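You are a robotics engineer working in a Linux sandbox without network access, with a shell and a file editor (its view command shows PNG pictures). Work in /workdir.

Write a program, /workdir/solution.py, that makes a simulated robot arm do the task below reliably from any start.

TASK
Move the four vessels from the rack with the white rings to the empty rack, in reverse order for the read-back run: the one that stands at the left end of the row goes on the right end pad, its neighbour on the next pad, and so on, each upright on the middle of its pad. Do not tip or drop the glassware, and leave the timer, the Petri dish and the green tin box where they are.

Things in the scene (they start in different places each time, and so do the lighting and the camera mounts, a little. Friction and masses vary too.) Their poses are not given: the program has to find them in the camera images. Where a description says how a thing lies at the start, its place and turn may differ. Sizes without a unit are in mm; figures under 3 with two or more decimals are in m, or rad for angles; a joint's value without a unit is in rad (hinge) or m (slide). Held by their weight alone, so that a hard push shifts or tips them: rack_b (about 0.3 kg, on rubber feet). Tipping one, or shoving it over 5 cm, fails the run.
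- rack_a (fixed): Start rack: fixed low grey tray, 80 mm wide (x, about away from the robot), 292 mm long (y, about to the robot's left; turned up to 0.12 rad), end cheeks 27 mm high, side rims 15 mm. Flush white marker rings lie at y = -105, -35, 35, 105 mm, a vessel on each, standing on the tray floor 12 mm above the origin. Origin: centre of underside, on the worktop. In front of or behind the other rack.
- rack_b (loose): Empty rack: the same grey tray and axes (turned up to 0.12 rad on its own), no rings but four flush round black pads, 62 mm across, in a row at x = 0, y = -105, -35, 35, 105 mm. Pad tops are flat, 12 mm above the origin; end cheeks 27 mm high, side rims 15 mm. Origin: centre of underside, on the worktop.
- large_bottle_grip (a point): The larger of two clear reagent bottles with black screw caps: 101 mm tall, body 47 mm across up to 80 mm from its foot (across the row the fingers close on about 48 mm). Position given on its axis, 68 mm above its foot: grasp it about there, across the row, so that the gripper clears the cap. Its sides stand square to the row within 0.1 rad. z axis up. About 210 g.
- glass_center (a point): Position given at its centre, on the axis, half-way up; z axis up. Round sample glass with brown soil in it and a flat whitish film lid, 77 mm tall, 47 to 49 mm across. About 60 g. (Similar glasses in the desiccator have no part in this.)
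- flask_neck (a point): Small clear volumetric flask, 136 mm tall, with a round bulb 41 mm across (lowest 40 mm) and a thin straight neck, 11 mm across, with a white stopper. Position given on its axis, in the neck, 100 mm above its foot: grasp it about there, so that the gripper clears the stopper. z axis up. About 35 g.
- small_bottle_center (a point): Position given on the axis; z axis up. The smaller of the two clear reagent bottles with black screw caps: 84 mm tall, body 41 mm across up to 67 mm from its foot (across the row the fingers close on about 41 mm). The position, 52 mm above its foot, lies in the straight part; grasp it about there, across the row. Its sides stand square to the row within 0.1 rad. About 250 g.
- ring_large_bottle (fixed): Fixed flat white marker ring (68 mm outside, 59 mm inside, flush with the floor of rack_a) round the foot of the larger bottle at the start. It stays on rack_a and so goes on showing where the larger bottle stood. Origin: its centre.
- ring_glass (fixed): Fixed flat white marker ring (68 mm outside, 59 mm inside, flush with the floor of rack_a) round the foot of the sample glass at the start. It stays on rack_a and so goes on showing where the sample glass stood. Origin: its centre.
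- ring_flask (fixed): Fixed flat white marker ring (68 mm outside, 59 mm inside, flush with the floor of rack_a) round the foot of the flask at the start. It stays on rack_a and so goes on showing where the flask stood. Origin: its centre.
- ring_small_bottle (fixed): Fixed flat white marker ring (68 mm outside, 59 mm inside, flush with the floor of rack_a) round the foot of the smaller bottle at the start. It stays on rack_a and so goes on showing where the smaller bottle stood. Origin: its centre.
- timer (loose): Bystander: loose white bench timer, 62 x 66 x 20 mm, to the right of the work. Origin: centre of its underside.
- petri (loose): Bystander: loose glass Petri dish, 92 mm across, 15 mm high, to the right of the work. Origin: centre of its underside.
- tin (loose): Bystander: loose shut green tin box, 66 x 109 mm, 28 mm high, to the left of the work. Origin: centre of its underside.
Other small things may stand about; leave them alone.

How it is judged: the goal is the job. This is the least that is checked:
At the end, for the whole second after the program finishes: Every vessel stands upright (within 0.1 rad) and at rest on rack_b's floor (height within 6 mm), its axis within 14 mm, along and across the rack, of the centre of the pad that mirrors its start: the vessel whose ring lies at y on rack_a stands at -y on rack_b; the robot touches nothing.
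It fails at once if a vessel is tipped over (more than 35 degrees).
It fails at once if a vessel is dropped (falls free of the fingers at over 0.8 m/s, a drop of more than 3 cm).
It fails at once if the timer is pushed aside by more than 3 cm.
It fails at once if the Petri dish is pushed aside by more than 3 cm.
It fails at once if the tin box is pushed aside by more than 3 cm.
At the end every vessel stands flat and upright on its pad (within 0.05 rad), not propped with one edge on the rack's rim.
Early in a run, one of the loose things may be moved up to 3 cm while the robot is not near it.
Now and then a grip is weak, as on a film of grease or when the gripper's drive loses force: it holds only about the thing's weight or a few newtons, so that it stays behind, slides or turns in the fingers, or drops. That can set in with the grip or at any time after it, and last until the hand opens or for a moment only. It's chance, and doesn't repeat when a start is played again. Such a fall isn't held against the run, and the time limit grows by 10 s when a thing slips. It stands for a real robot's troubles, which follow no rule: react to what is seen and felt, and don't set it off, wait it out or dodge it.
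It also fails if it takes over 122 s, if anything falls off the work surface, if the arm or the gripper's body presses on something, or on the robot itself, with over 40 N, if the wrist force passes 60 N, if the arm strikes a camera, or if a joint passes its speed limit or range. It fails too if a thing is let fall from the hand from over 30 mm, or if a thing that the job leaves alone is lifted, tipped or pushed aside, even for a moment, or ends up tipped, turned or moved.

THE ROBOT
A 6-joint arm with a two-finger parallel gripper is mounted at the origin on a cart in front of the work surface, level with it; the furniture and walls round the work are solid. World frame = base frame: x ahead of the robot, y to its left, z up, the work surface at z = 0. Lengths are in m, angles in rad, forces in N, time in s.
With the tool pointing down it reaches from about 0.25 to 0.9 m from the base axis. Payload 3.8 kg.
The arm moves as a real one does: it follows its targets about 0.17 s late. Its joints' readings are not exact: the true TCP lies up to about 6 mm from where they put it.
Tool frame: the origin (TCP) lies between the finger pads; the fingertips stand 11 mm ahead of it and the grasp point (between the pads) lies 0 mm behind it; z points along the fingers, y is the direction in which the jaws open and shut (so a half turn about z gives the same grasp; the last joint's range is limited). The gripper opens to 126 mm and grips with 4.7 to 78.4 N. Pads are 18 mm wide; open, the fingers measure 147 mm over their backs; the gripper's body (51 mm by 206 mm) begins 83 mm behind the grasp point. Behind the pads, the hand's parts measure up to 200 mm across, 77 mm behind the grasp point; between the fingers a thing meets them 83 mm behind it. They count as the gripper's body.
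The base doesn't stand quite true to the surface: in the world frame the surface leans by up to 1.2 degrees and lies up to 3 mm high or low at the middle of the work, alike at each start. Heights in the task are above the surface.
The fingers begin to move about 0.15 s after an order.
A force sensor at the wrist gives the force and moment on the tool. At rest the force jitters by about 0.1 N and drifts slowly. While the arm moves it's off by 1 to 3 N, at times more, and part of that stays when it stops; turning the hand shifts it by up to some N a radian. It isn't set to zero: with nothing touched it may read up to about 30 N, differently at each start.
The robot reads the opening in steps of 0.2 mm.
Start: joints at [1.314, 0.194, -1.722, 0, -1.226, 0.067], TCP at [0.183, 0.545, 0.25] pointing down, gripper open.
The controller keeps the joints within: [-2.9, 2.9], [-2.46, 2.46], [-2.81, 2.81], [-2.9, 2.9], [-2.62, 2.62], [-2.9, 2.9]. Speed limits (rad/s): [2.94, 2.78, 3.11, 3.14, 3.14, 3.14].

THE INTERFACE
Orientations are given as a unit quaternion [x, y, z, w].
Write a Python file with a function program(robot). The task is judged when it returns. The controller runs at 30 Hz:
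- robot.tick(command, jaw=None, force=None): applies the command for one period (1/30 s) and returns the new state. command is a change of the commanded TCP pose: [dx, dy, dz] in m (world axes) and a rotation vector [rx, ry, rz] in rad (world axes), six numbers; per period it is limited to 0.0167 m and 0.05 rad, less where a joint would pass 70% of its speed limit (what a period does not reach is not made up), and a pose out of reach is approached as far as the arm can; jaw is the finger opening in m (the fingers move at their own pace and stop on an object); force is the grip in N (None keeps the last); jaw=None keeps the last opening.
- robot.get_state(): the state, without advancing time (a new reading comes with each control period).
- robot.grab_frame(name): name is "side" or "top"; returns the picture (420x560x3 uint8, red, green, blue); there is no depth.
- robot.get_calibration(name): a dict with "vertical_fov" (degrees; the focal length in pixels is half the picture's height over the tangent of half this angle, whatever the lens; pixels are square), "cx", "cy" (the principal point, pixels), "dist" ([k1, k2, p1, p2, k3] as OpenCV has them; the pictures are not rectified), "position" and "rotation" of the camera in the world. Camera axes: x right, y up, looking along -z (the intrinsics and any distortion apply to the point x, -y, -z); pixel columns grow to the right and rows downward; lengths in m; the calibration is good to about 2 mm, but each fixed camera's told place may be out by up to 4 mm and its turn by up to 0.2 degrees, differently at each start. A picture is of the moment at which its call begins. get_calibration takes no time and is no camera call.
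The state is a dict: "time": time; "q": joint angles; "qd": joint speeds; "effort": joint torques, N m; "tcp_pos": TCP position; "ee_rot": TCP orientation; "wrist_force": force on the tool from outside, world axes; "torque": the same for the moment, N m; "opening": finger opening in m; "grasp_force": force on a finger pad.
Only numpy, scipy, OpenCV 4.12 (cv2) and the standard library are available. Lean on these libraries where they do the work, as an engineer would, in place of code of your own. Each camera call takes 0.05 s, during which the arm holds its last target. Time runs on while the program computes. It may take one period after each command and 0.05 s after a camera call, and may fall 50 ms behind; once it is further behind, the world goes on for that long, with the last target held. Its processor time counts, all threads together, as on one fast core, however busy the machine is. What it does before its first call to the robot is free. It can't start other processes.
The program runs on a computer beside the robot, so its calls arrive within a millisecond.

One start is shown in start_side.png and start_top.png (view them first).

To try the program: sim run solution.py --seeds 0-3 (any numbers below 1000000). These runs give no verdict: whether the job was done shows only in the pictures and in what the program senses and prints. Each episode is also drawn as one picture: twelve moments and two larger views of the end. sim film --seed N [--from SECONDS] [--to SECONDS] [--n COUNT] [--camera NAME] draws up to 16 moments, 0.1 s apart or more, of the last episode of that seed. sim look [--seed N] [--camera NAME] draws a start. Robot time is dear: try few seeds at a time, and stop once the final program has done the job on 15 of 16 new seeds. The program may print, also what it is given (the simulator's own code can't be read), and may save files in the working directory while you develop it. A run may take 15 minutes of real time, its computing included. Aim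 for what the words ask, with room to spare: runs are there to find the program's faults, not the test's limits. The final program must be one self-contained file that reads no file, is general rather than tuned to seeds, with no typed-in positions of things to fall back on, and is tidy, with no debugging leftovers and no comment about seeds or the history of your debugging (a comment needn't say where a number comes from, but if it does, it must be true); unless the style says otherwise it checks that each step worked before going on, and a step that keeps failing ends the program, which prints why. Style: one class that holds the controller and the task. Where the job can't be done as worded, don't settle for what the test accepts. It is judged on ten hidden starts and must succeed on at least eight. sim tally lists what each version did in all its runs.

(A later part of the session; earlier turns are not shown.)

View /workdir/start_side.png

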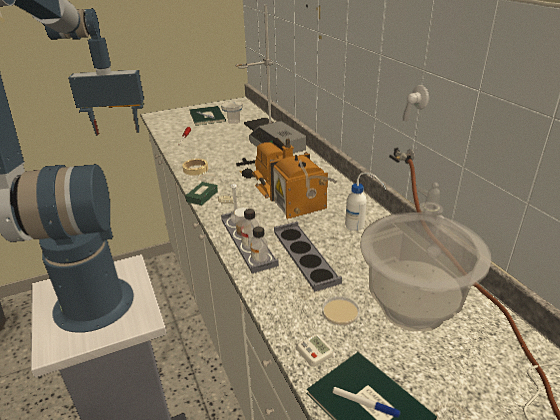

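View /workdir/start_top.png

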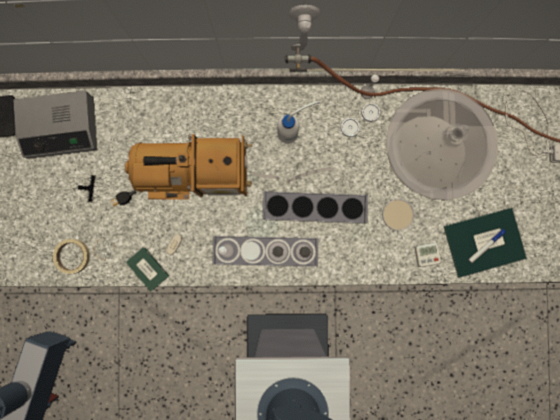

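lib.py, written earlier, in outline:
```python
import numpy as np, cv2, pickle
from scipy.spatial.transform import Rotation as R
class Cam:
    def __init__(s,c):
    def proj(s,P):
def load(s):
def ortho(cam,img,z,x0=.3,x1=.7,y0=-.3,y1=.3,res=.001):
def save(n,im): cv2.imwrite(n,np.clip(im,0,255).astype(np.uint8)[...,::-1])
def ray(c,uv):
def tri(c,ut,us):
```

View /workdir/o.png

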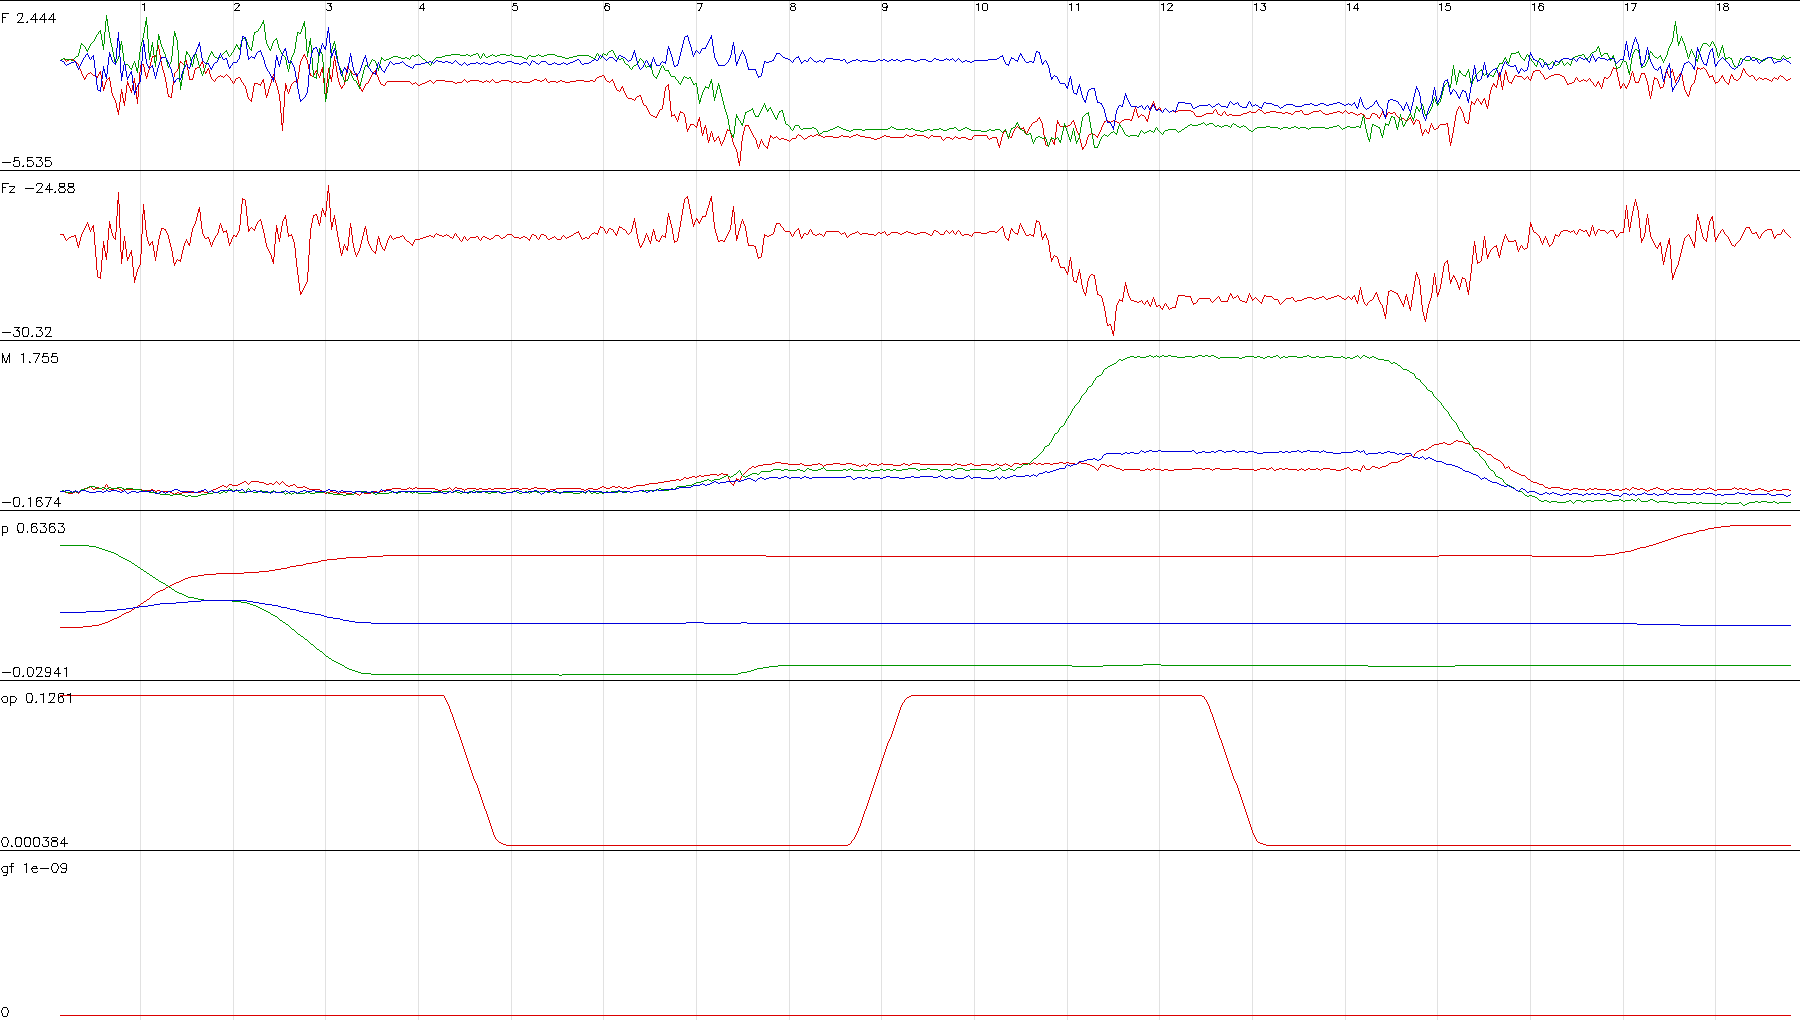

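```bash
cd /workdir; cat > p1.py <<'E'
from lib import *
from scipy.optimize import minimize
import time
SL=np.array([-.105,-.035,.035,.105])
def slots(p): return p[:2]+SL[:,None]*np.array([-np.sin(p[2]),np.cos(p[2])])
def lg(im): return np.log(im.mean(2)+12).astype(np.float32)
def samp(cam,g,P):
    uv=cam.proj(P).astype(np.float32);sh=uv.shape[:-1];uv=uv.reshape(-1,sh[-1],2)
    return cv2.remap(g,uv[...,0],uv[...,1],cv2.INTER_LINEAR,borderMode=cv2.BORDER_REPLICATE).reshape(sh)
A=np.linspace(0,2*np.pi,32,endpoint=False);C=np.c_[np.cos(A),np.sin(A),0*A]
def circ(cam,g,c,r): return samp(cam,g,c[...,None,:]+r*C)
def ring(cam,g,c):
    m=circ(cam,g,c,.0318);return np.tanh((np.minimum(m-circ(cam,g,c,.0365),m-circ(cam,g,c,.027)))/.2).mean(-1)
def pad(cam,g,c):
    return np.tanh((circ(cam,g,c,.034)-circ(cam,g,c,.028))/.8).mean(-1)
def find(cam,g,kind):
    res=.0025;o=ortho(cam,g,.012,.28,.8,-.4,.4,res)
    k=np.arange(-16,17)*res;r=np.hypot(*np.meshgrid(k,k));b=lambda a,c:((r>=a)&(r<=c))/((r>=a)&(r<=c)).sum()
    if kind is ring: m=cv2.filter2D(o,-1,b(.030,.0335)-b(.036,.040)*.5-b(.0245,.0275)*.5)
    else: m=cv2.filter2D(o,-1,b(.033,.038)-b(0,.029))
    best=(-9,)
    for yaw in np.arange(-.16,.161,.02):
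        sh=[cv2.warpAffine(m,np.array([[1,0,s*np.cos(yaw)/res],[0,1,-s*np.sin(yaw)/res]]),m.shape[::-1]) for s in SL]
        t=np.mean(sh,0)+np.min(sh,0);i,j=np.unravel_index(t.argmax(),t.shape)
        if t[i,j]>best[0]:best=(t[i,j],.8-i*res,.4-j*res,yaw)
    return best[0],refine(cam,g,kind,np.array(best[1:]))
def refine(cam,g,kind,p):
    f=lambda p:-kind(cam,g,np.c_[slots(p),[.012]*4]).mean()
    r=minimize(f,p,method='Nelder-Mead',options=dict(initial_simplex=p+np.vstack([np.zeros(3),np.diag([.002,.002,.015])]),xatol=2e-4,fatol=1e-3))
    return r.x,-r.fun
def top(cam,g,xy,z,r,sign,reach=.012):
    k=np.arange(-reach,reach+1e-6,.001);X,Y=np.meshgrid(k+xy[0],k+xy[1]);c=np.stack([X,Y,0*X+z],-1).reshape(-1,3)
    s=np.tanh(sign*(circ(cam,g,c,r-.003)-circ(cam,g,c,r+.003))/.3).mean(-1);return s.max(),c[s.argmax()]
if __name__=='__main__':
  np.set_printoptions(precision=3,suppress=True,linewidth=200)
  for s in range(16):
    c,i,d=load(s);g=lg(i['top']);t=time.time()
    sa,(a,fa)=find(c['top'],g,ring);sb,(b,fb)=find(c['top'],g,pad)
    gs=lg(i['side']);b2,f2=refine(c['side'],gs,pad,b)
    print(s,'A',a,'%.2f %.2f'%(sa,fa),'B',b,'%.2f %.2f'%(sb,fb),'side',(b2-b)*1000,'%.2f'%f2,'t %.2f'%(time.time()-t))
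    for xy in slots(a):
        o=''
        for n,z,r,sg in(('L',.113,.013,-1),('S',.096,.013,-1),('G',.089,.025,1),('F',.148,.008,1)):
            sc,p=top(c['top'],g,xy,z,r,sg);o+=' | %s %.2f %s'%(n,sc,np.round((p[:2]-xy)*1000))
        print('    ',o)
E
python3 p1.py
```

```text
0 A [ 0.621 -0.077 -0.036] 0.52 -0.41 B [ 0.621 -0.081 -0.043] 1.91 0.68 side [-6.825 -2.858 -7.18 ] 0.75 t 0.23
      | L 0.42 [ 6. 12.] | S 0.42 [ 8. 11.] | G -0.13 [12.  0.] | F 0.56 [ 5. -6.]
      | L 0.45 [ 5. 12.] | S 0.44 [ 7. 11.] | G -0.01 [ -4. -12.] | F 0.36 [  6. -12.]
      | L 0.45 [ 3. 12.] | S 0.44 [ 5. 12.] | G -0.08 [-1. 12.] | F 0.13 [ 12. -12.]
      | L 0.50 [ 6. -3.] | S 0.50 [ 8. -3.] | G -0.00 [12.  0.] | F 0.40 [11.  6.]
1 A [ 0.428  0.099 -0.039] 0.68 -0.47 B [ 0.428  0.095 -0.021] 2.15 0.73 side [ 5.572 -5.605 -4.984] 0.76 t 0.25
      | L 0.46 [-12.  -9.] | S 0.45 [-7. 11.] | G -0.05 [-4. 12.] | F 0.08 [-5. -4.]
      | L 0.47 [12.  8.] | S 0.47 [-7.  8.] | G 0.07 [-5. 12.] | F 0.10 [ -7. -10.]
      | L 0.47 [-5.  4.] | S 0.47 [-5.  6.] | G 0.06 [-7.  9.] | F 0.43 [-10.  12.]
      | L 0.45 [ 9. -2.] | S 0.45 [10.  0.] | G -0.12 [-7. 12.] | F 0.26 [-12.   4.]
2 A [ 0.611 -0.086 -0.106] 0.60 -0.45 B [ 0.611 -0.091 -0.11 ] 2.23 0.73 side [-1.709  4.564 -2.271] 0.81 t 0.25
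      | L 0.48 [ 1. -4.] | S 0.48 [ 3. -6.] | G -0.12 [12. -3.] | F 0.56 [ 6. -9.]
      | L 0.48 [7. 4.] | S 0.48 [9. 3.] | G -0.02 [ -3. -12.] | F 0.36 [  7. -12.]
      | L 0.49 [ 2. 12.] | S 0.48 [ 4. 11.] | G -0.05 [ 1. 12.] | F 0.20 [12. 12.]
      | L 0.56 [3. 6.] | S 0.56 [5. 6.] | G -0.11 [12. -1.] | F 0.45 [10. 12.]
3 A [ 0.426 -0.067 -0.075] 0.81 -0.41 B [ 0.427 -0.072 -0.079] 2.44 0.77 side [ 1.284  0.632 -6.646] 0.79 t 0.23
      | L 0.47 [-8. -5.] | S 0.46 [-8. -8.] | G -0.08 [-11.  -2.] | F 0.41 [-12. -11.]
      | L 0.48 [-10.  -9.] | S 0.47 [-10. -11.] | G 0.00 [ -7. -12.] | F 0.12 [ 4. -5.]
      | L 0.49 [-12.   7.] | S 0.48 [-12. -12.] | G -0.01 [12. 12.] | F 0.10 [ 5. 11.]
      | L 0.47 [-9.  7.] | S 0.47 [-9.  8.] | G -0.15 [-6.  5.] | F 0.09 [-3.  1.]
4 A [ 0.589 -0.063 -0.096] 0.87 -0.39 B [ 0.589 -0.068 -0.098] 2.59 0.76 side [ 0.985 -9.982  2.229] 0.70 t 0.24
      | L 0.47 [8. 3.] | S 0.49 [11. 12.] | G -0.11 [12. -3.] | F 0.63 [  8. -10.]
      | L 0.49 [9. 0.] | S 0.50 [11. -2.] | G -0.06 [ 11. -12.] | F 0.35 [ 11. -12.]
      | L 0.48 [6. 9.] | S 0.48 [7. 9.] | G 0.00 [ 4. 12.] | F 0.14 [-1. -4.]
      | L 0.47 [  8. -10.] | S 0.47 [9. 2.] | G -0.15 [12.  1.] | F 0.45 [12. 12.]
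5 A [ 0.424  0.012 -0.117] 0.96 -0.41 B [ 0.425  0.007 -0.11 ] 2.87 0.79 side [-0.055  4.542 -2.679] 0.82 t 0.27
      | L 0.49 [-10.  -9.] | S 0.49 [-11. -10.] | G -0.10 [12. 12.] | F 0.16 [-7.  5.]
      | L 0.49 [-12.   9.] | S 0.49 [-12.   9.] | G 0.02 [12. 12.] | F 0.18 [  1. -12.]
      | L 0.49 [ 3. 11.] | S 0.50 [ 0. 12.] | G 0.06 [12. 12.] | F 0.13 [-3.  2.]
      | L 0.50 [-12.   1.] | S 0.49 [-12.   2.] | G -0.13 [-11.  12.] | F 0.41 [-12.  12.]
6 A [ 0.452 -0.019 -0.028] 0.37 0.56 B [ 0.662 -0.052 -0.036] 1.26 0.56 side [  5.229   3.868 -13.679] 0.78 t 0.25
      | L 0.92 [ 1. -2.] | S 0.91 [ 1. -3.] | G 0.40 [1. 0.] | F 0.32 [ 12. -12.]
      | L 0.13 [-12.  12.] | S 0.12 [-12.  12.] | G 0.37 [ 2. -4.] | F 0.24 [-12.  10.]
      | L 0.96 [ 2. -1.] | S 0.96 [ 2. -1.] | G 0.20 [ 8. -2.] | F 0.27 [-12.   3.]
      | L 0.26 [ 12. -12.] | S 0.25 [ 12. -12.] | G 0.30 [-9.  3.] | F 0.47 [1. 2.]
7 A [0.447 0.03  0.091] 0.87 -0.43 B [0.449 0.026 0.08 ] 2.68 0.79 side [-0.483  6.437 -9.582] 0.77 t 0.26
      | L 0.48 [-10. -10.] | S 0.48 [-11. -11.] | G -0.12 [-8. 12.] | F 0.14 [-3. -4.]
      | L 0.49 [-11.   9.] | S 0.49 [-11.   9.] | G -0.01 [-7. 12.] | F 0.11 [  5. -12.]
      | L 0.49 [-2. 10.] | S 0.49 [-3. 10.] | G 0.06 [-11.  12.] | F 0.13 [9. 2.]
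      | L 0.50 [-12. -10.] | S 0.48 [-12.  -9.] | G -0.17 [-9. -4.] | F 0.39 [-12.   9.]
8 A [ 0.559 -0.126 -0.024] 0.80 -0.46 B [ 0.558 -0.121 -0.033] 2.59 0.77 side [ 1.212 -0.937 -2.702] 0.71 t 0.25
      | L 0.47 [ 2. 10.] | S 0.47 [4. 7.] | G -0.01 [ 12. -12.] | F 0.73 [9. 6.]
      | L 0.47 [1. 2.] | S 0.47 [-12.  -3.] | G 0.07 [12. -9.] | F 0.70 [-12.  -9.]
      | L 0.49 [ 3. -2.] | S 0.48 [ 4. -4.] | G 0.07 [ 0. -9.] | F 0.44 [  1. -12.]
      | L 0.49 [10.  6.] | S 0.49 [ 3. -9.] | G 0.02 [  5. -12.] | F 0.32 [ 11. -12.]
9 A [ 0.521 -0.062 -0.168] 0.89 -0.22 B [ 0.487 -0.077  0.099] 2.69 0.79 side [-8.364  1.336 -3.133] 0.71 t 0.29
      | L 0.49 [  6. -11.] | S 0.47 [  7. -12.] | G 0.04 [-5. 12.] | F 0.13 [ 12. -12.]
      | L 0.49 [-11. -11.] | S 0.48 [-10. -12.] | G 0.14 [12. 12.] | F 0.43 [-5. 12.]
      | L 0.27 [10. -7.] | S 0.27 [11. -7.] | G 0.22 [4. 3.] | F 0.33 [-11. -12.]
      | L 0.25 [ 4. -9.] | S 0.26 [ 6. -8.] | G 0.19 [-12. -11.] | F 0.26 [-5.  4.]
10 A [ 0.633 -0.051  0.076] 0.46 -0.39 B [ 0.636 -0.054  0.08 ] 1.63 0.59 side [-1.562  2.461 -7.27 ] 0.59 t 0.25
      | L 0.46 [ 3. -3.] | S 0.46 [ 6. -5.] | G -0.16 [12.  2.] | F 0.60 [10. -7.]
      | L 0.45 [  0. -11.] | S 0.45 [10. -3.] | G -0.04 [-12. -12.] | F 0.30 [ 11. -12.]
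      | L 0.52 [  4. -12.] | S 0.52 [  7. -12.] | G 0.02 [-6. 12.] | F 0.60 [ 6. 11.]
      | L 0.51 [7. 2.] | S 0.52 [10.  2.] | G -0.01 [12.  5.] | F 0.40 [ 12. -12.]
11 A [ 0.503 -0.009 -0.111] 0.58 0.66 B [ 0.612 -0.069 -0.091] 1.98 0.69 side [7.343 4.597 2.794] 0.59 t 0.25
      | L 0.91 [ 2. -1.] | S 0.90 [ 3. -3.] | G 0.47 [ 4. -1.] | F 0.49 [-12. -12.]
      | L 0.92 [ 2. -1.] | S 0.90 [ 3. -2.] | G 0.33 [4. 0.] | F 0.24 [ 12. -12.]
      | L 0.35 [-12.  12.] | S 0.36 [-12.  12.] | G 0.34 [-12.   5.] | F 0.72 [ 6. -1.]
      | L 0.01 [-1. -5.] | S 0.01 [-12.   8.] | G 0.78 [4. 1.] | F 0.42 [12. 12.]
12 A [ 0.477  0.081 -0.094] 0.74 -0.44 B [ 0.476  0.077 -0.095] 2.54 0.77 side [-2.166  2.141  2.432] 0.76 t 0.26
      | L 0.48 [12.  9.] | S 0.47 [12.  9.] | G -0.00 [ 8. 12.] | F 0.14 [  2. -12.]
      | L 0.50 [12.  4.] | S 0.49 [12.  5.] | G 0.04 [ 5. 11.] | F 0.11 [-5.  3.]
      | L 0.51 [12. -3.] | S 0.50 [12. -1.] | G 0.06 [-10.   9.] | F 0.53 [11. 12.]
      | L 0.49 [ 12. -10.] | S 0.49 [12. -8.] | G -0.08 [ 9. 12.] | F 0.26 [12.  3.]
13 A [ 0.49   0.061 -0.107] 0.47 -0.44 B [ 0.49   0.066 -0.12 ] 1.67 0.66 side [-7.573  0.23  -3.625] 0.75 t 0.29
      | L 0.43 [11. -4.] | S 0.43 [12. -5.] | G -0.17 [ 9. -3.] | F 0.04 [ 0. -2.]
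      | L 0.44 [-11. -12.] | S 0.44 [-11. -12.] | G 0.03 [-12. -12.] | F 0.05 [ -2. -10.]
      | L 0.44 [11. 11.] | S 0.44 [12. 12.] | G -0.05 [10. 12.] | F 0.06 [-5.  5.]
      | L 0.42 [12.  5.] | S 0.42 [12.  8.] | G -0.18 [11.  2.] | F 0.05 [-9. -3.]
14 A [ 0.447 -0.023  0.055] 0.73 -0.48 B [ 0.443 -0.019  0.052] 2.42 0.77 side [-0.383 -5.405 -2.401] 0.81 t 0.25
      | L 0.46 [8. 1.] | S 0.46 [ 8. -1.] | G -0.15 [11.  5.] | F 0.37 [12. -7.]
      | L 0.47 [-10.  -9.] | S 0.47 [-11. -10.] | G 0.06 [-12. -12.] | F 0.09 [-11.   0.]
      | L 0.47 [12. -3.] | S 0.47 [12. -3.] | G -0.01 [-12. -12.] | F 0.09 [7. 6.]
      | L 0.46 [ 11. -12.] | S 0.46 [ 11. -12.] | G -0.10 [  6. -12.] | F 0.10 [-10.   5.]
15 A [ 0.64  -0.054 -0.038] 0.42 -0.33 B [ 0.644 -0.051 -0.04 ] 1.58 0.65 side [-3.059 -5.935 -2.6  ] 0.81 t 0.25
      | L 0.43 [5. 5.] | S 0.44 [8. 3.] | G -0.06 [12.  4.] | F 0.63 [ 9. -4.]
      | L 0.45 [-11.  -9.] | S 0.45 [ -9. -10.] | G 0.06 [  2. -12.] | F 0.38 [  5. -12.]
      | L 0.58 [ -3. -12.] | S 0.58 [  0. -12.] | G 0.11 [ -2. -12.] | F 0.76 [-2. 12.]
      | L 0.56 [-9. 12.] | S 0.54 [-6. 12.] | G 0.04 [ 2. 12.] | F 0.82 [ -4. -11.]
```

```bash
cd /workdir; python3 - <<'E'
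s=open('p1.py').read()
s=s.replace("if kind is ring: m=cv2.filter2D(o,-1,","if kind is ring: m=cv2.filter2D(np.minimum(cv2.morphologyEx(o,cv2.MORPH_TOPHAT,np.ones((5,5))),.3),-1,")
s=s.replace("sb,fb),'side'","sb,fb),'side'").replace("('G',.089,.025,1)","('G',.089,.0245,1)").replace("reach=.012","reach=.008")
open('p1.py','w').write(s)
E
python3 p1.py
python3 - <<'E'
from p1 import *
rows=[]
for s in range(16):
    c,i,d=load(s);g=lg(i['top']);_,(a,_)=find(c['top'],g,ring)
    r=[]
    for z in(.1,.148):
      for xy in slots(a):
        o=ortho(c['top'],i['top'],z,xy[0]-.04,xy[0]+.04,xy[1]-.04,xy[1]+.04,.0007)[:114,:114].copy();cv2.drawMarker(o,(57,57),(255,0,0),0,5);r.append(o)
    rows.append(np.hstack(r))
save('o.png',np.hstack([np.vstack(rows[:8]),np.vstack(rows[8:])]))
E
```

View /workdir/o.png

```text
0 A [0.457 0.082 0.045] 0.28 0.67 B [ 0.621 -0.081 -0.043] 1.91 0.68 side [-6.825 -2.858 -7.18 ] 0.75 t 0.27
      | L 0.14 [-8. -8.] | S 0.09 [-8. -8.] | G 0.35 [-8. -6.] | F 0.64 [ 2. -1.]
      | L 0.01 [ 2. -3.] | S 0.01 [ 3. -2.] | G 0.42 [8. 4.] | F 0.19 [-8.  8.]
      | L 0.93 [1. 0.] | S 0.93 [1. 1.] | G 0.22 [0. 5.] | F 0.02 [ 1. -3.]
      | L 0.93 [1. 0.] | S 0.92 [1. 2.] | G 0.44 [ 2. -1.] | F 0.33 [-8.  8.]
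1 A [ 0.554 -0.049  0.107] 0.27 0.61 B [ 0.428  0.095 -0.021] 2.15 0.73 side [ 5.572 -5.605 -4.984] 0.76 t 0.23
      | L 0.01 [-3.  0.] | S 0.01 [-2. -2.] | G 0.83 [ 1. -1.] | F 0.39 [ 8. -7.]
      | L 0.93 [ 3. -2.] | S 0.92 [ 4. -4.] | G 0.29 [1. 0.] | F 0.16 [0. 1.]
      | L 0.91 [ 2. -2.] | S 0.90 [ 3. -2.] | G 0.38 [ 4. -3.] | F 0.12 [-1. -1.]
      | L 0.09 [5. 8.] | S 0.07 [7. 8.] | G 0.36 [-8.  8.] | F 0.62 [4. 1.]
2 A [ 0.488 -0.026 -0.099] 0.27 0.64 B [ 0.611 -0.091 -0.11 ] 2.23 0.73 side [-1.709  4.564 -2.271] 0.81 t 0.25
      | L 0.20 [-8. -3.] | S 0.21 [-8. -5.] | G 0.43 [-8. -1.] | F 0.64 [2. 1.]
      | L 0.95 [ 2. -2.] | S 0.95 [ 2. -3.] | G 0.25 [ 3. -1.] | F -0.03 [1. 0.]
      | L 0.94 [ 2. -1.] | S 0.93 [ 3. -1.] | G 0.29 [ 7. -1.] | F -0.05 [ 1. -1.]
      | L 0.01 [7. 3.] | S 0.01 [8. 4.] | G 0.60 [3. 2.] | F 0.09 [-8.  8.]
3 A [ 0.587 -0.068  0.02 ] 0.27 0.46 B [ 0.427 -0.072 -0.079] 2.44 0.77 side [ 1.284  0.632 -6.646] 0.79 t 0.23
      | L 0.79 [ 3. -2.] | S 0.76 [ 4. -5.] | G 0.27 [-2.  5.] | F 0.28 [-1.  3.]
      | L 0.93 [ 2. -1.] | S 0.92 [ 3. -2.] | G 0.23 [4. 0.] | F 0.29 [-2.  2.]
      | L 0.01 [-1. -5.] | S 0.01 [ 0. -6.] | G 0.62 [ 2. -2.] | F 0.25 [ 8. -8.]
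      | L 0.15 [-8.  8.] | S 0.13 [-8.  8.] | G 0.30 [0. 8.] | F 0.57 [ 0. -2.]
4 A [0.431 0.004 0.093] 0.23 0.56 B [ 0.589 -0.068 -0.098] 2.59 0.76 side [ 0.985 -9.982  2.229] 0.70 t 0.24
      | L 0.15 [-8.  0.] | S 0.13 [-8. -2.] | G 0.34 [-8.  2.] | F 0.44 [ 2. -1.]
      | L 0.99 [ 2. -1.] | S 0.99 [ 2. -2.] | G 0.38 [2. 0.] | F 0.06 [-8. -8.]
      | L 0.99 [2. 0.] | S 0.99 [2. 0.] | G 0.10 [-5.  2.] | F -0.01 [-8. -8.]
      | L 0.06 [-2.  5.] | S 0.05 [-3.  6.] | G 0.46 [-2.  1.] | F 0.13 [-8.  8.]
5 A [ 0.596 -0.11  -0.052] 0.22 0.40 B [ 0.425  0.007 -0.11 ] 2.87 0.79 side [-0.055  4.542 -2.679] 0.82 t 0.24
      | L 0.23 [1. 8.] | S 0.23 [3. 6.] | G 0.35 [1. 3.] | F 0.49 [-3. -2.]
      | L 0.96 [0. 0.] | S 0.95 [ 2. -2.] | G 0.19 [1. 0.] | F 0.20 [ 8. -8.]
      | L 0.01 [1. 3.] | S 0.01 [3. 2.] | G 0.58 [ 2. -1.] | F 0.26 [ 8. -7.]
      | L 0.96 [ 3. -1.] | S 0.95 [ 5. -1.] | G 0.26 [0. 0.] | F 0.07 [-2.  0.]
6 A [ 0.452 -0.019 -0.028] 0.25 0.56 B [ 0.662 -0.052 -0.036] 1.26 0.56 side [  5.229   3.868 -13.679] 0.78 t 0.23
      | L 0.92 [ 1. -2.] | S 0.91 [ 1. -3.] | G 0.40 [0. 0.] | F 0.03 [-8. -8.]
      | L 0.04 [ 3. -8.] | S 0.04 [ 6. -8.] | G 0.35 [ 2. -4.] | F 0.08 [-8.  8.]
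      | L 0.96 [ 2. -1.] | S 0.96 [ 2. -1.] | G 0.14 [ 8. -1.] | F 0.13 [-8.  8.]
      | L 0.17 [-8.  7.] | S 0.18 [-8.  8.] | G 0.30 [-8.  4.] | F 0.47 [1. 2.]
7 A [ 0.576 -0.101 -0.063] 0.27 0.51 B [0.449 0.026 0.08 ] 2.68 0.79 side [-0.483  6.437 -9.582] 0.77 t 0.26
      | L 0.01 [2. 5.] | S 0.01 [4. 2.] | G 0.74 [ 1. -1.] | F 0.32 [ 8. -2.]
      | L 0.95 [1. 0.] | S 0.95 [ 3. -3.] | G 0.19 [ 1. -4.] | F 0.19 [-2.  4.]
      | L 0.97 [ 3. -1.] | S 0.96 [ 4. -2.] | G 0.33 [0. 1.] | F 0.05 [-1.  2.]
      | L 0.18 [5. 8.] | S 0.18 [7. 8.] | G 0.37 [4. 8.] | F 0.36 [ 2. -1.]
8 A [0.428 0.021 0.069] 0.20 0.48 B [ 0.558 -0.121 -0.033] 2.59 0.77 side [ 1.212 -0.937 -2.702] 0.71 t 0.26
      | L 0.97 [ 2. -3.] | S 0.96 [ 2. -4.] | G 0.42 [1. 0.] | F 0.04 [2. 0.]
      | L 0.02 [-8. -8.] | S 0.02 [-8. -8.] | G 0.23 [-8. -4.] | F 0.08 [-8.  8.]
      | L 0.16 [-8.  8.] | S 0.14 [8. 8.] | G 0.16 [-8. -8.] | F 0.36 [-4. -5.]
      | L 0.96 [ 2. -2.] | S 0.96 [2. 0.] | G 0.22 [5. 3.] | F -0.04 [ 3. -4.]
9 A [ 0.636 -0.077  0.061] 0.19 0.35 B [ 0.487 -0.077  0.099] 2.69 0.79 side [-8.364  1.336 -3.133] 0.71 t 0.28
      | L 0.87 [ 4. -3.] | S 0.84 [ 7. -5.] | G 0.39 [-5.  5.] | F 0.31 [-2.  3.]
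      | L 0.20 [-1.  8.] | S 0.22 [2. 8.] | G 0.23 [1. 8.] | F 0.39 [6. 2.]
      | L 0.96 [ 0. -1.] | S 0.95 [ 2. -2.] | G 0.25 [ 1. -2.] | F 0.25 [-6.  0.]
      | L 0.00 [-6.  0.] | S 0.01 [-4.  0.] | G 0.42 [-1.  0.] | F 0.39 [ 6. -7.]
10 A [ 0.418 -0.089 -0.086] 0.26 0.55 B [ 0.636 -0.054  0.08 ] 1.63 0.59 side [-1.562  2.461 -7.27 ] 0.59 t 0.22
      | L 0.85 [1. 1.] | S 0.83 [ 1. -2.] | G 0.18 [7. 2.] | F 0.25 [3. 6.]
      | L 0.01 [0. 3.] | S 0.01 [0. 2.] | G 0.51 [ 0. -1.] | F 0.20 [-8. -7.]
      | L 0.94 [ 1. -1.] | S 0.93 [ 1. -2.] | G 0.23 [1. 0.] | F -0.04 [2. 0.]
      | L 0.18 [-8.  8.] | S 0.15 [-8.  8.] | G 0.31 [-8.  7.] | F 0.50 [ 2. -6.]
11 A [ 0.503 -0.009 -0.111] 0.29 0.66 B [ 0.612 -0.069 -0.091] 1.98 0.69 side [7.343 4.597 2.794] 0.59 t 0.24
      | L 0.91 [ 2. -1.] | S 0.90 [ 3. -3.] | G 0.48 [ 4. -2.] | F 0.28 [1. 3.]
      | L 0.92 [ 2. -1.] | S 0.90 [ 3. -2.] | G 0.29 [4. 0.] | F 0.08 [1. 1.]
      | L 0.08 [8. 8.] | S 0.05 [8. 8.] | G 0.33 [ 6. -7.] | F 0.72 [ 6. -1.]
      | L 0.01 [-1. -5.] | S 0.01 [ 0. -4.] | G 0.78 [3. 0.] | F 0.23 [8. 8.]
12 A [ 0.664 -0.063 -0.084] 0.27 0.47 B [ 0.476  0.077 -0.095] 2.54 0.77 side [-2.166  2.141  2.432] 0.76 t 0.19
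      | L 0.87 [ 5. -3.] | S 0.84 [ 7. -5.] | G 0.40 [-4.  4.] | F 0.34 [-1.  2.]
      | L 0.18 [0. 2.] | S 0.18 [3. 0.] | G 0.67 [1. 1.] | F 0.33 [8. 6.]
      | L 0.25 [-5.  8.] | S 0.25 [-2.  8.] | G 0.32 [-3.  8.] | F 0.50 [ 4. -2.]
      | L 0.91 [ 0. -2.] | S 0.90 [ 3. -1.] | G 0.17 [-4.  4.] | F 0.22 [-6. -3.]
13 A [ 0.675 -0.06  -0.063] 0.28 0.50 B [ 0.49   0.066 -0.12 ] 1.67 0.66 side [-7.573  0.23  -3.625] 0.75 t 0.22
      | L 0.71 [ 3. -3.] | S 0.68 [ 5. -5.] | G 0.30 [-5.  3.] | F 0.24 [-3.  2.]
      | L 0.19 [-6. -1.] | S 0.19 [-3. -2.] | G 0.64 [ 0. -1.] | F 0.43 [ 4. -8.]
      | L 0.16 [-7. -8.] | S 0.15 [1. 8.] | G 0.28 [-4.  8.] | F 0.45 [ 2. -7.]
      | L 0.89 [-1.  0.] | S 0.87 [2. 0.] | G 0.20 [-5.  5.] | F 0.23 [-7. -2.]
14 A [ 0.604 -0.057  0.084] 0.27 0.57 B [ 0.443 -0.019  0.052] 2.42 0.77 side [-0.383 -5.405 -2.401] 0.81 t 0.21
      | L 0.70 [ 4. -4.] | S 0.66 [ 7. -6.] | G 0.34 [-2.  4.] | F 0.32 [-1.  2.]
      | L 0.22 [-8. -7.] | S 0.28 [-8. -8.] | G 0.34 [-7. -8.] | F 0.53 [ 4. -6.]
      | L 0.01 [ 0. -2.] | S 0.01 [ 3. -2.] | G 0.76 [2. 0.] | F 0.35 [ 8. -8.]
      | L 0.91 [ 1. -2.] | S 0.90 [ 3. -1.] | G 0.31 [ 2. -2.] | F 0.24 [-3. -3.]
15 A [ 0.469  0.115 -0.11 ] 0.17 0.42 B [ 0.644 -0.051 -0.04 ] 1.58 0.65 side [-3.059 -5.935 -2.6  ] 0.81 t 0.24
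      | L 0.13 [8. 8.] | S 0.12 [8. 8.] | G 0.24 [ 8. -8.] | F 0.29 [ 4. -6.]
      | L 0.97 [ 2. -1.] | S 0.96 [3. 0.] | G 0.34 [ 1. -3.] | F 0.16 [-8.  8.]
      | L 0.92 [ 2. -1.] | S 0.91 [2. 1.] | G 0.18 [4. 0.] | F 0.05 [ 1. -5.]
      | L 0.01 [ 0. -8.] | S 0.01 [ 0. -5.] | G 0.58 [ 1. -1.] | F 0.30 [0. 7.]
```

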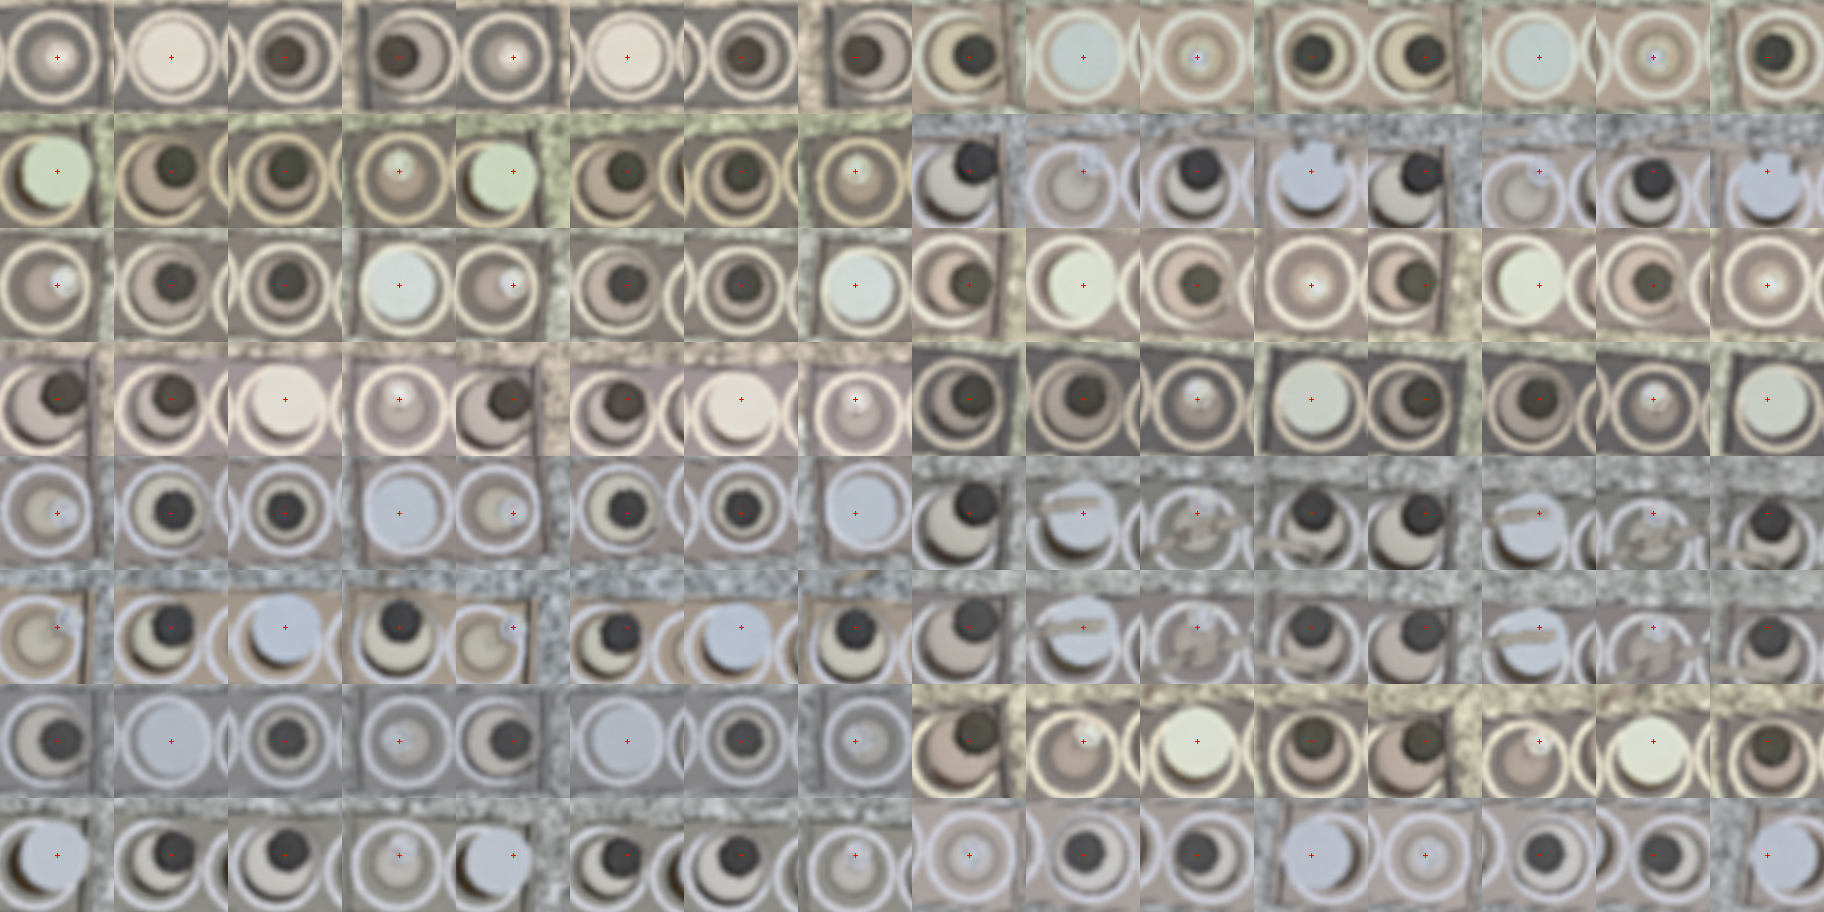

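```bash
cd /workdir; python3 - <<'E'
from p1 import *
P=[];r=[]
for s in range(16):
    c,i,d=load(s);uv={}
    for n in c:
        u=c[n].proj([.789,.006,.147]);x,y=np.round(u).astype(int);a=i[n][y-14:y+15,x-14:x+15]
        m=(a[...,2]-a[...,0])>35;ys,xs=np.nonzero(m);uv[n]=(xs.mean()+x-14,ys.mean()+y-14)
    P.append(tri(c,uv['top'],uv['side'])[0])
print(np.array(P),np.mean(P,0),np.std(P,0));m=np.mean(P,0)
for s in (0,2,13,14):
    c,i,d=load(s);cam=c['side'];v=m-cam.p;e=np.array([v[1],-v[0],0]);e/=np.linalg.norm(e)
    U,Z=np.meshgrid(np.arange(-.06,.06,.00025),np.arange(.22,-.02,-.00025));Q=np.array([m[0],m[1],0])+U[...,None]*e;Q[...,2]=Z
    uv=cam.proj(Q).astype(np.float32);o=cv2.remap(i['side'],uv[...,0],uv[...,1],cv2.INTER_CUBIC)
    for z in range(0,220,20):cv2.line(o,(0,(220-z)*4),(150,(220-z)*4),(255,0,0));cv2.putText(o,str(z),(0,(220-z)*4),0,.5,(255,0,0))
    r.append(o)
save('o.png',np.hstack(r))
E
```

View /workdir/o.png

```text
[[0.788 0.007 0.131]
 [0.789 0.009 0.127]
 [0.788 0.007 0.137]
 [0.788 0.003 0.131]
 [0.787 0.008 0.129]
 [0.786 0.006 0.135]
 [0.788 0.006 0.138]
 [0.785 0.007 0.136]
 [0.786 0.003 0.14 ]
 [0.788 0.009 0.133]
 [0.785 0.008 0.136]
 [0.782 0.004 0.139]
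 [0.786 0.009 0.134]
 [0.792 0.009 0.129]
 [0.788 0.011 0.127]
 [0.789 0.008 0.129]] [0.7871875 0.007125  0.1331875] [0.00215693 0.0022044  0.0041566 ]
```

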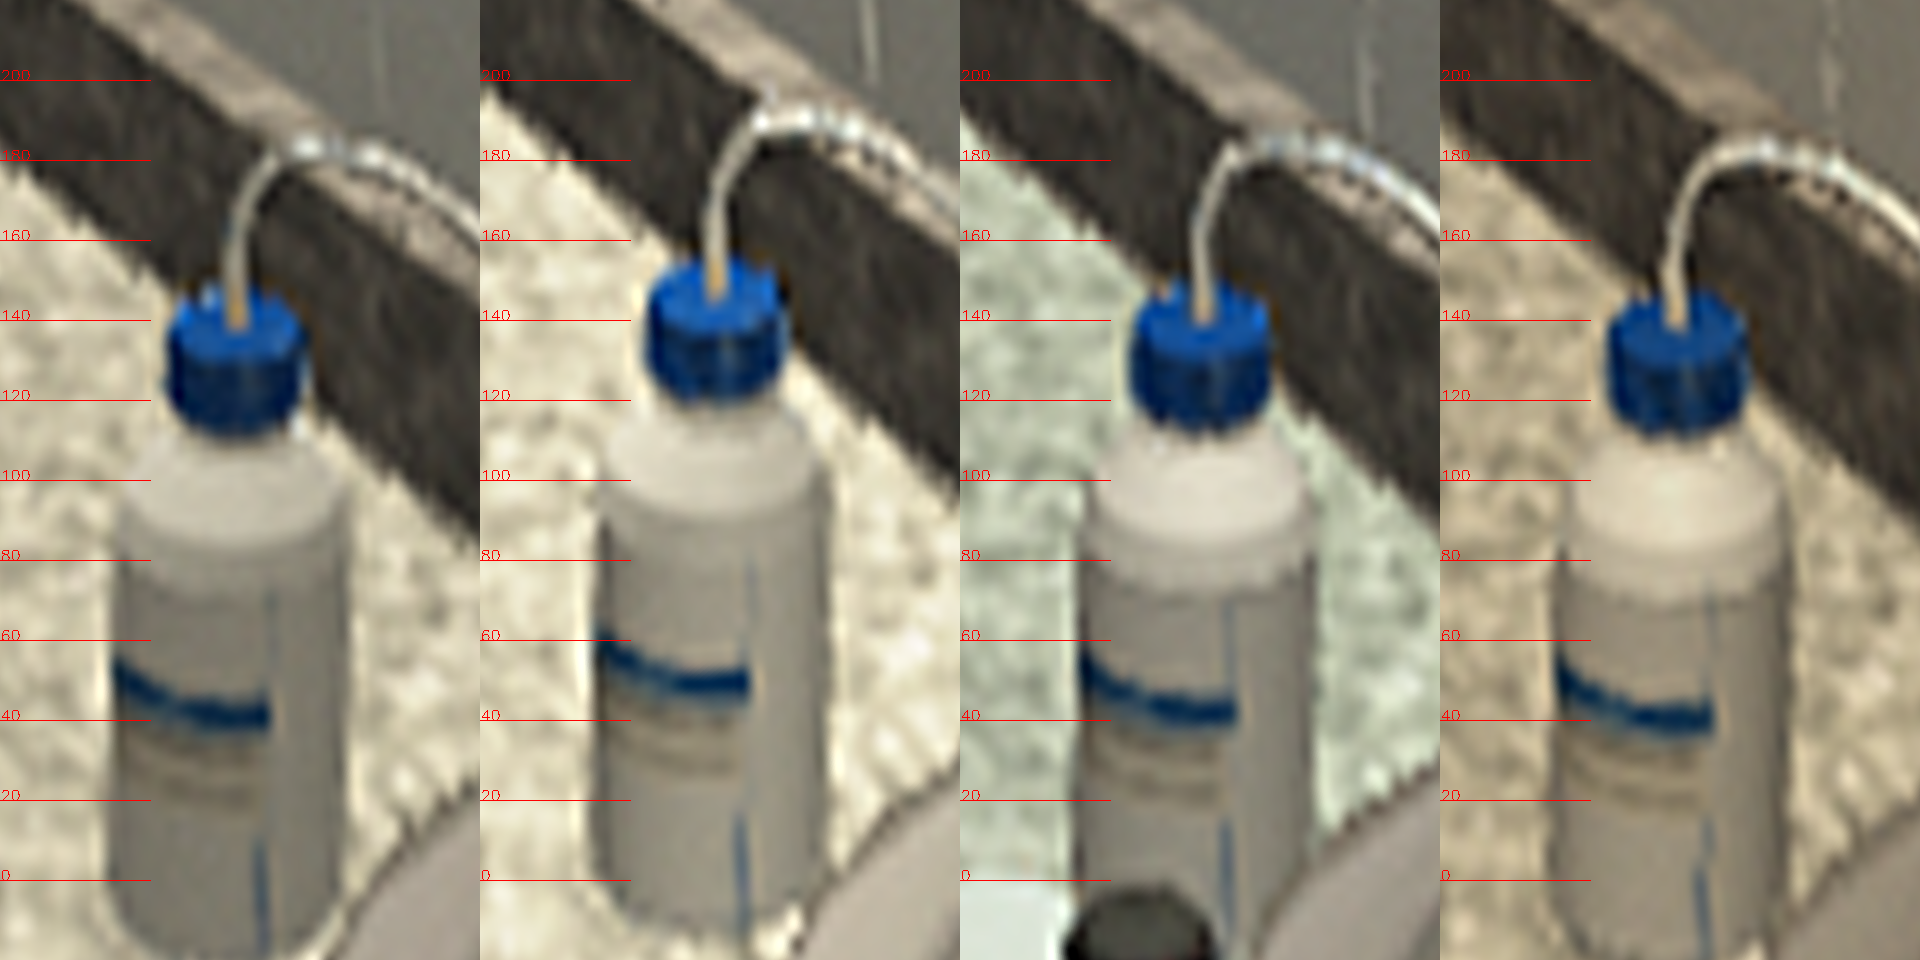

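```bash
cd /workdir; python3 - <<'E'
from p1 import *
log,shots,cal=pickle.load(open('data/ex1.pkl','rb'))
c={n:Cam(cal[n]) for n in cal}
ser=[]
for k in (1,3,7):
  tag,s,im=shots[k];Rm=R.from_quat(s['ee_rot']).as_matrix();p=s['tcp_pos']
  r=[]
  for n,h in (('top',.175),('side',.165),('side',.175),('side',.185)):
    U,V=np.meshgrid(np.arange(-.04,.04,.0005),np.arange(-.13,.13,.0005));Q=p+np.stack([U,V,0*U-h],-1)@Rm.T
    uv=c[n].proj(Q).astype(np.float32);o=cv2.remap(im[n],uv[...,0],uv[...,1],cv2.INTER_CUBIC)
    cv2.rectangle(o,(80-51,260-206),(80+51,260+206),(255,0,0));r.append(o)
  ser+=r
save('o.png',np.hstack(ser))
E
```

View /workdir/o.png

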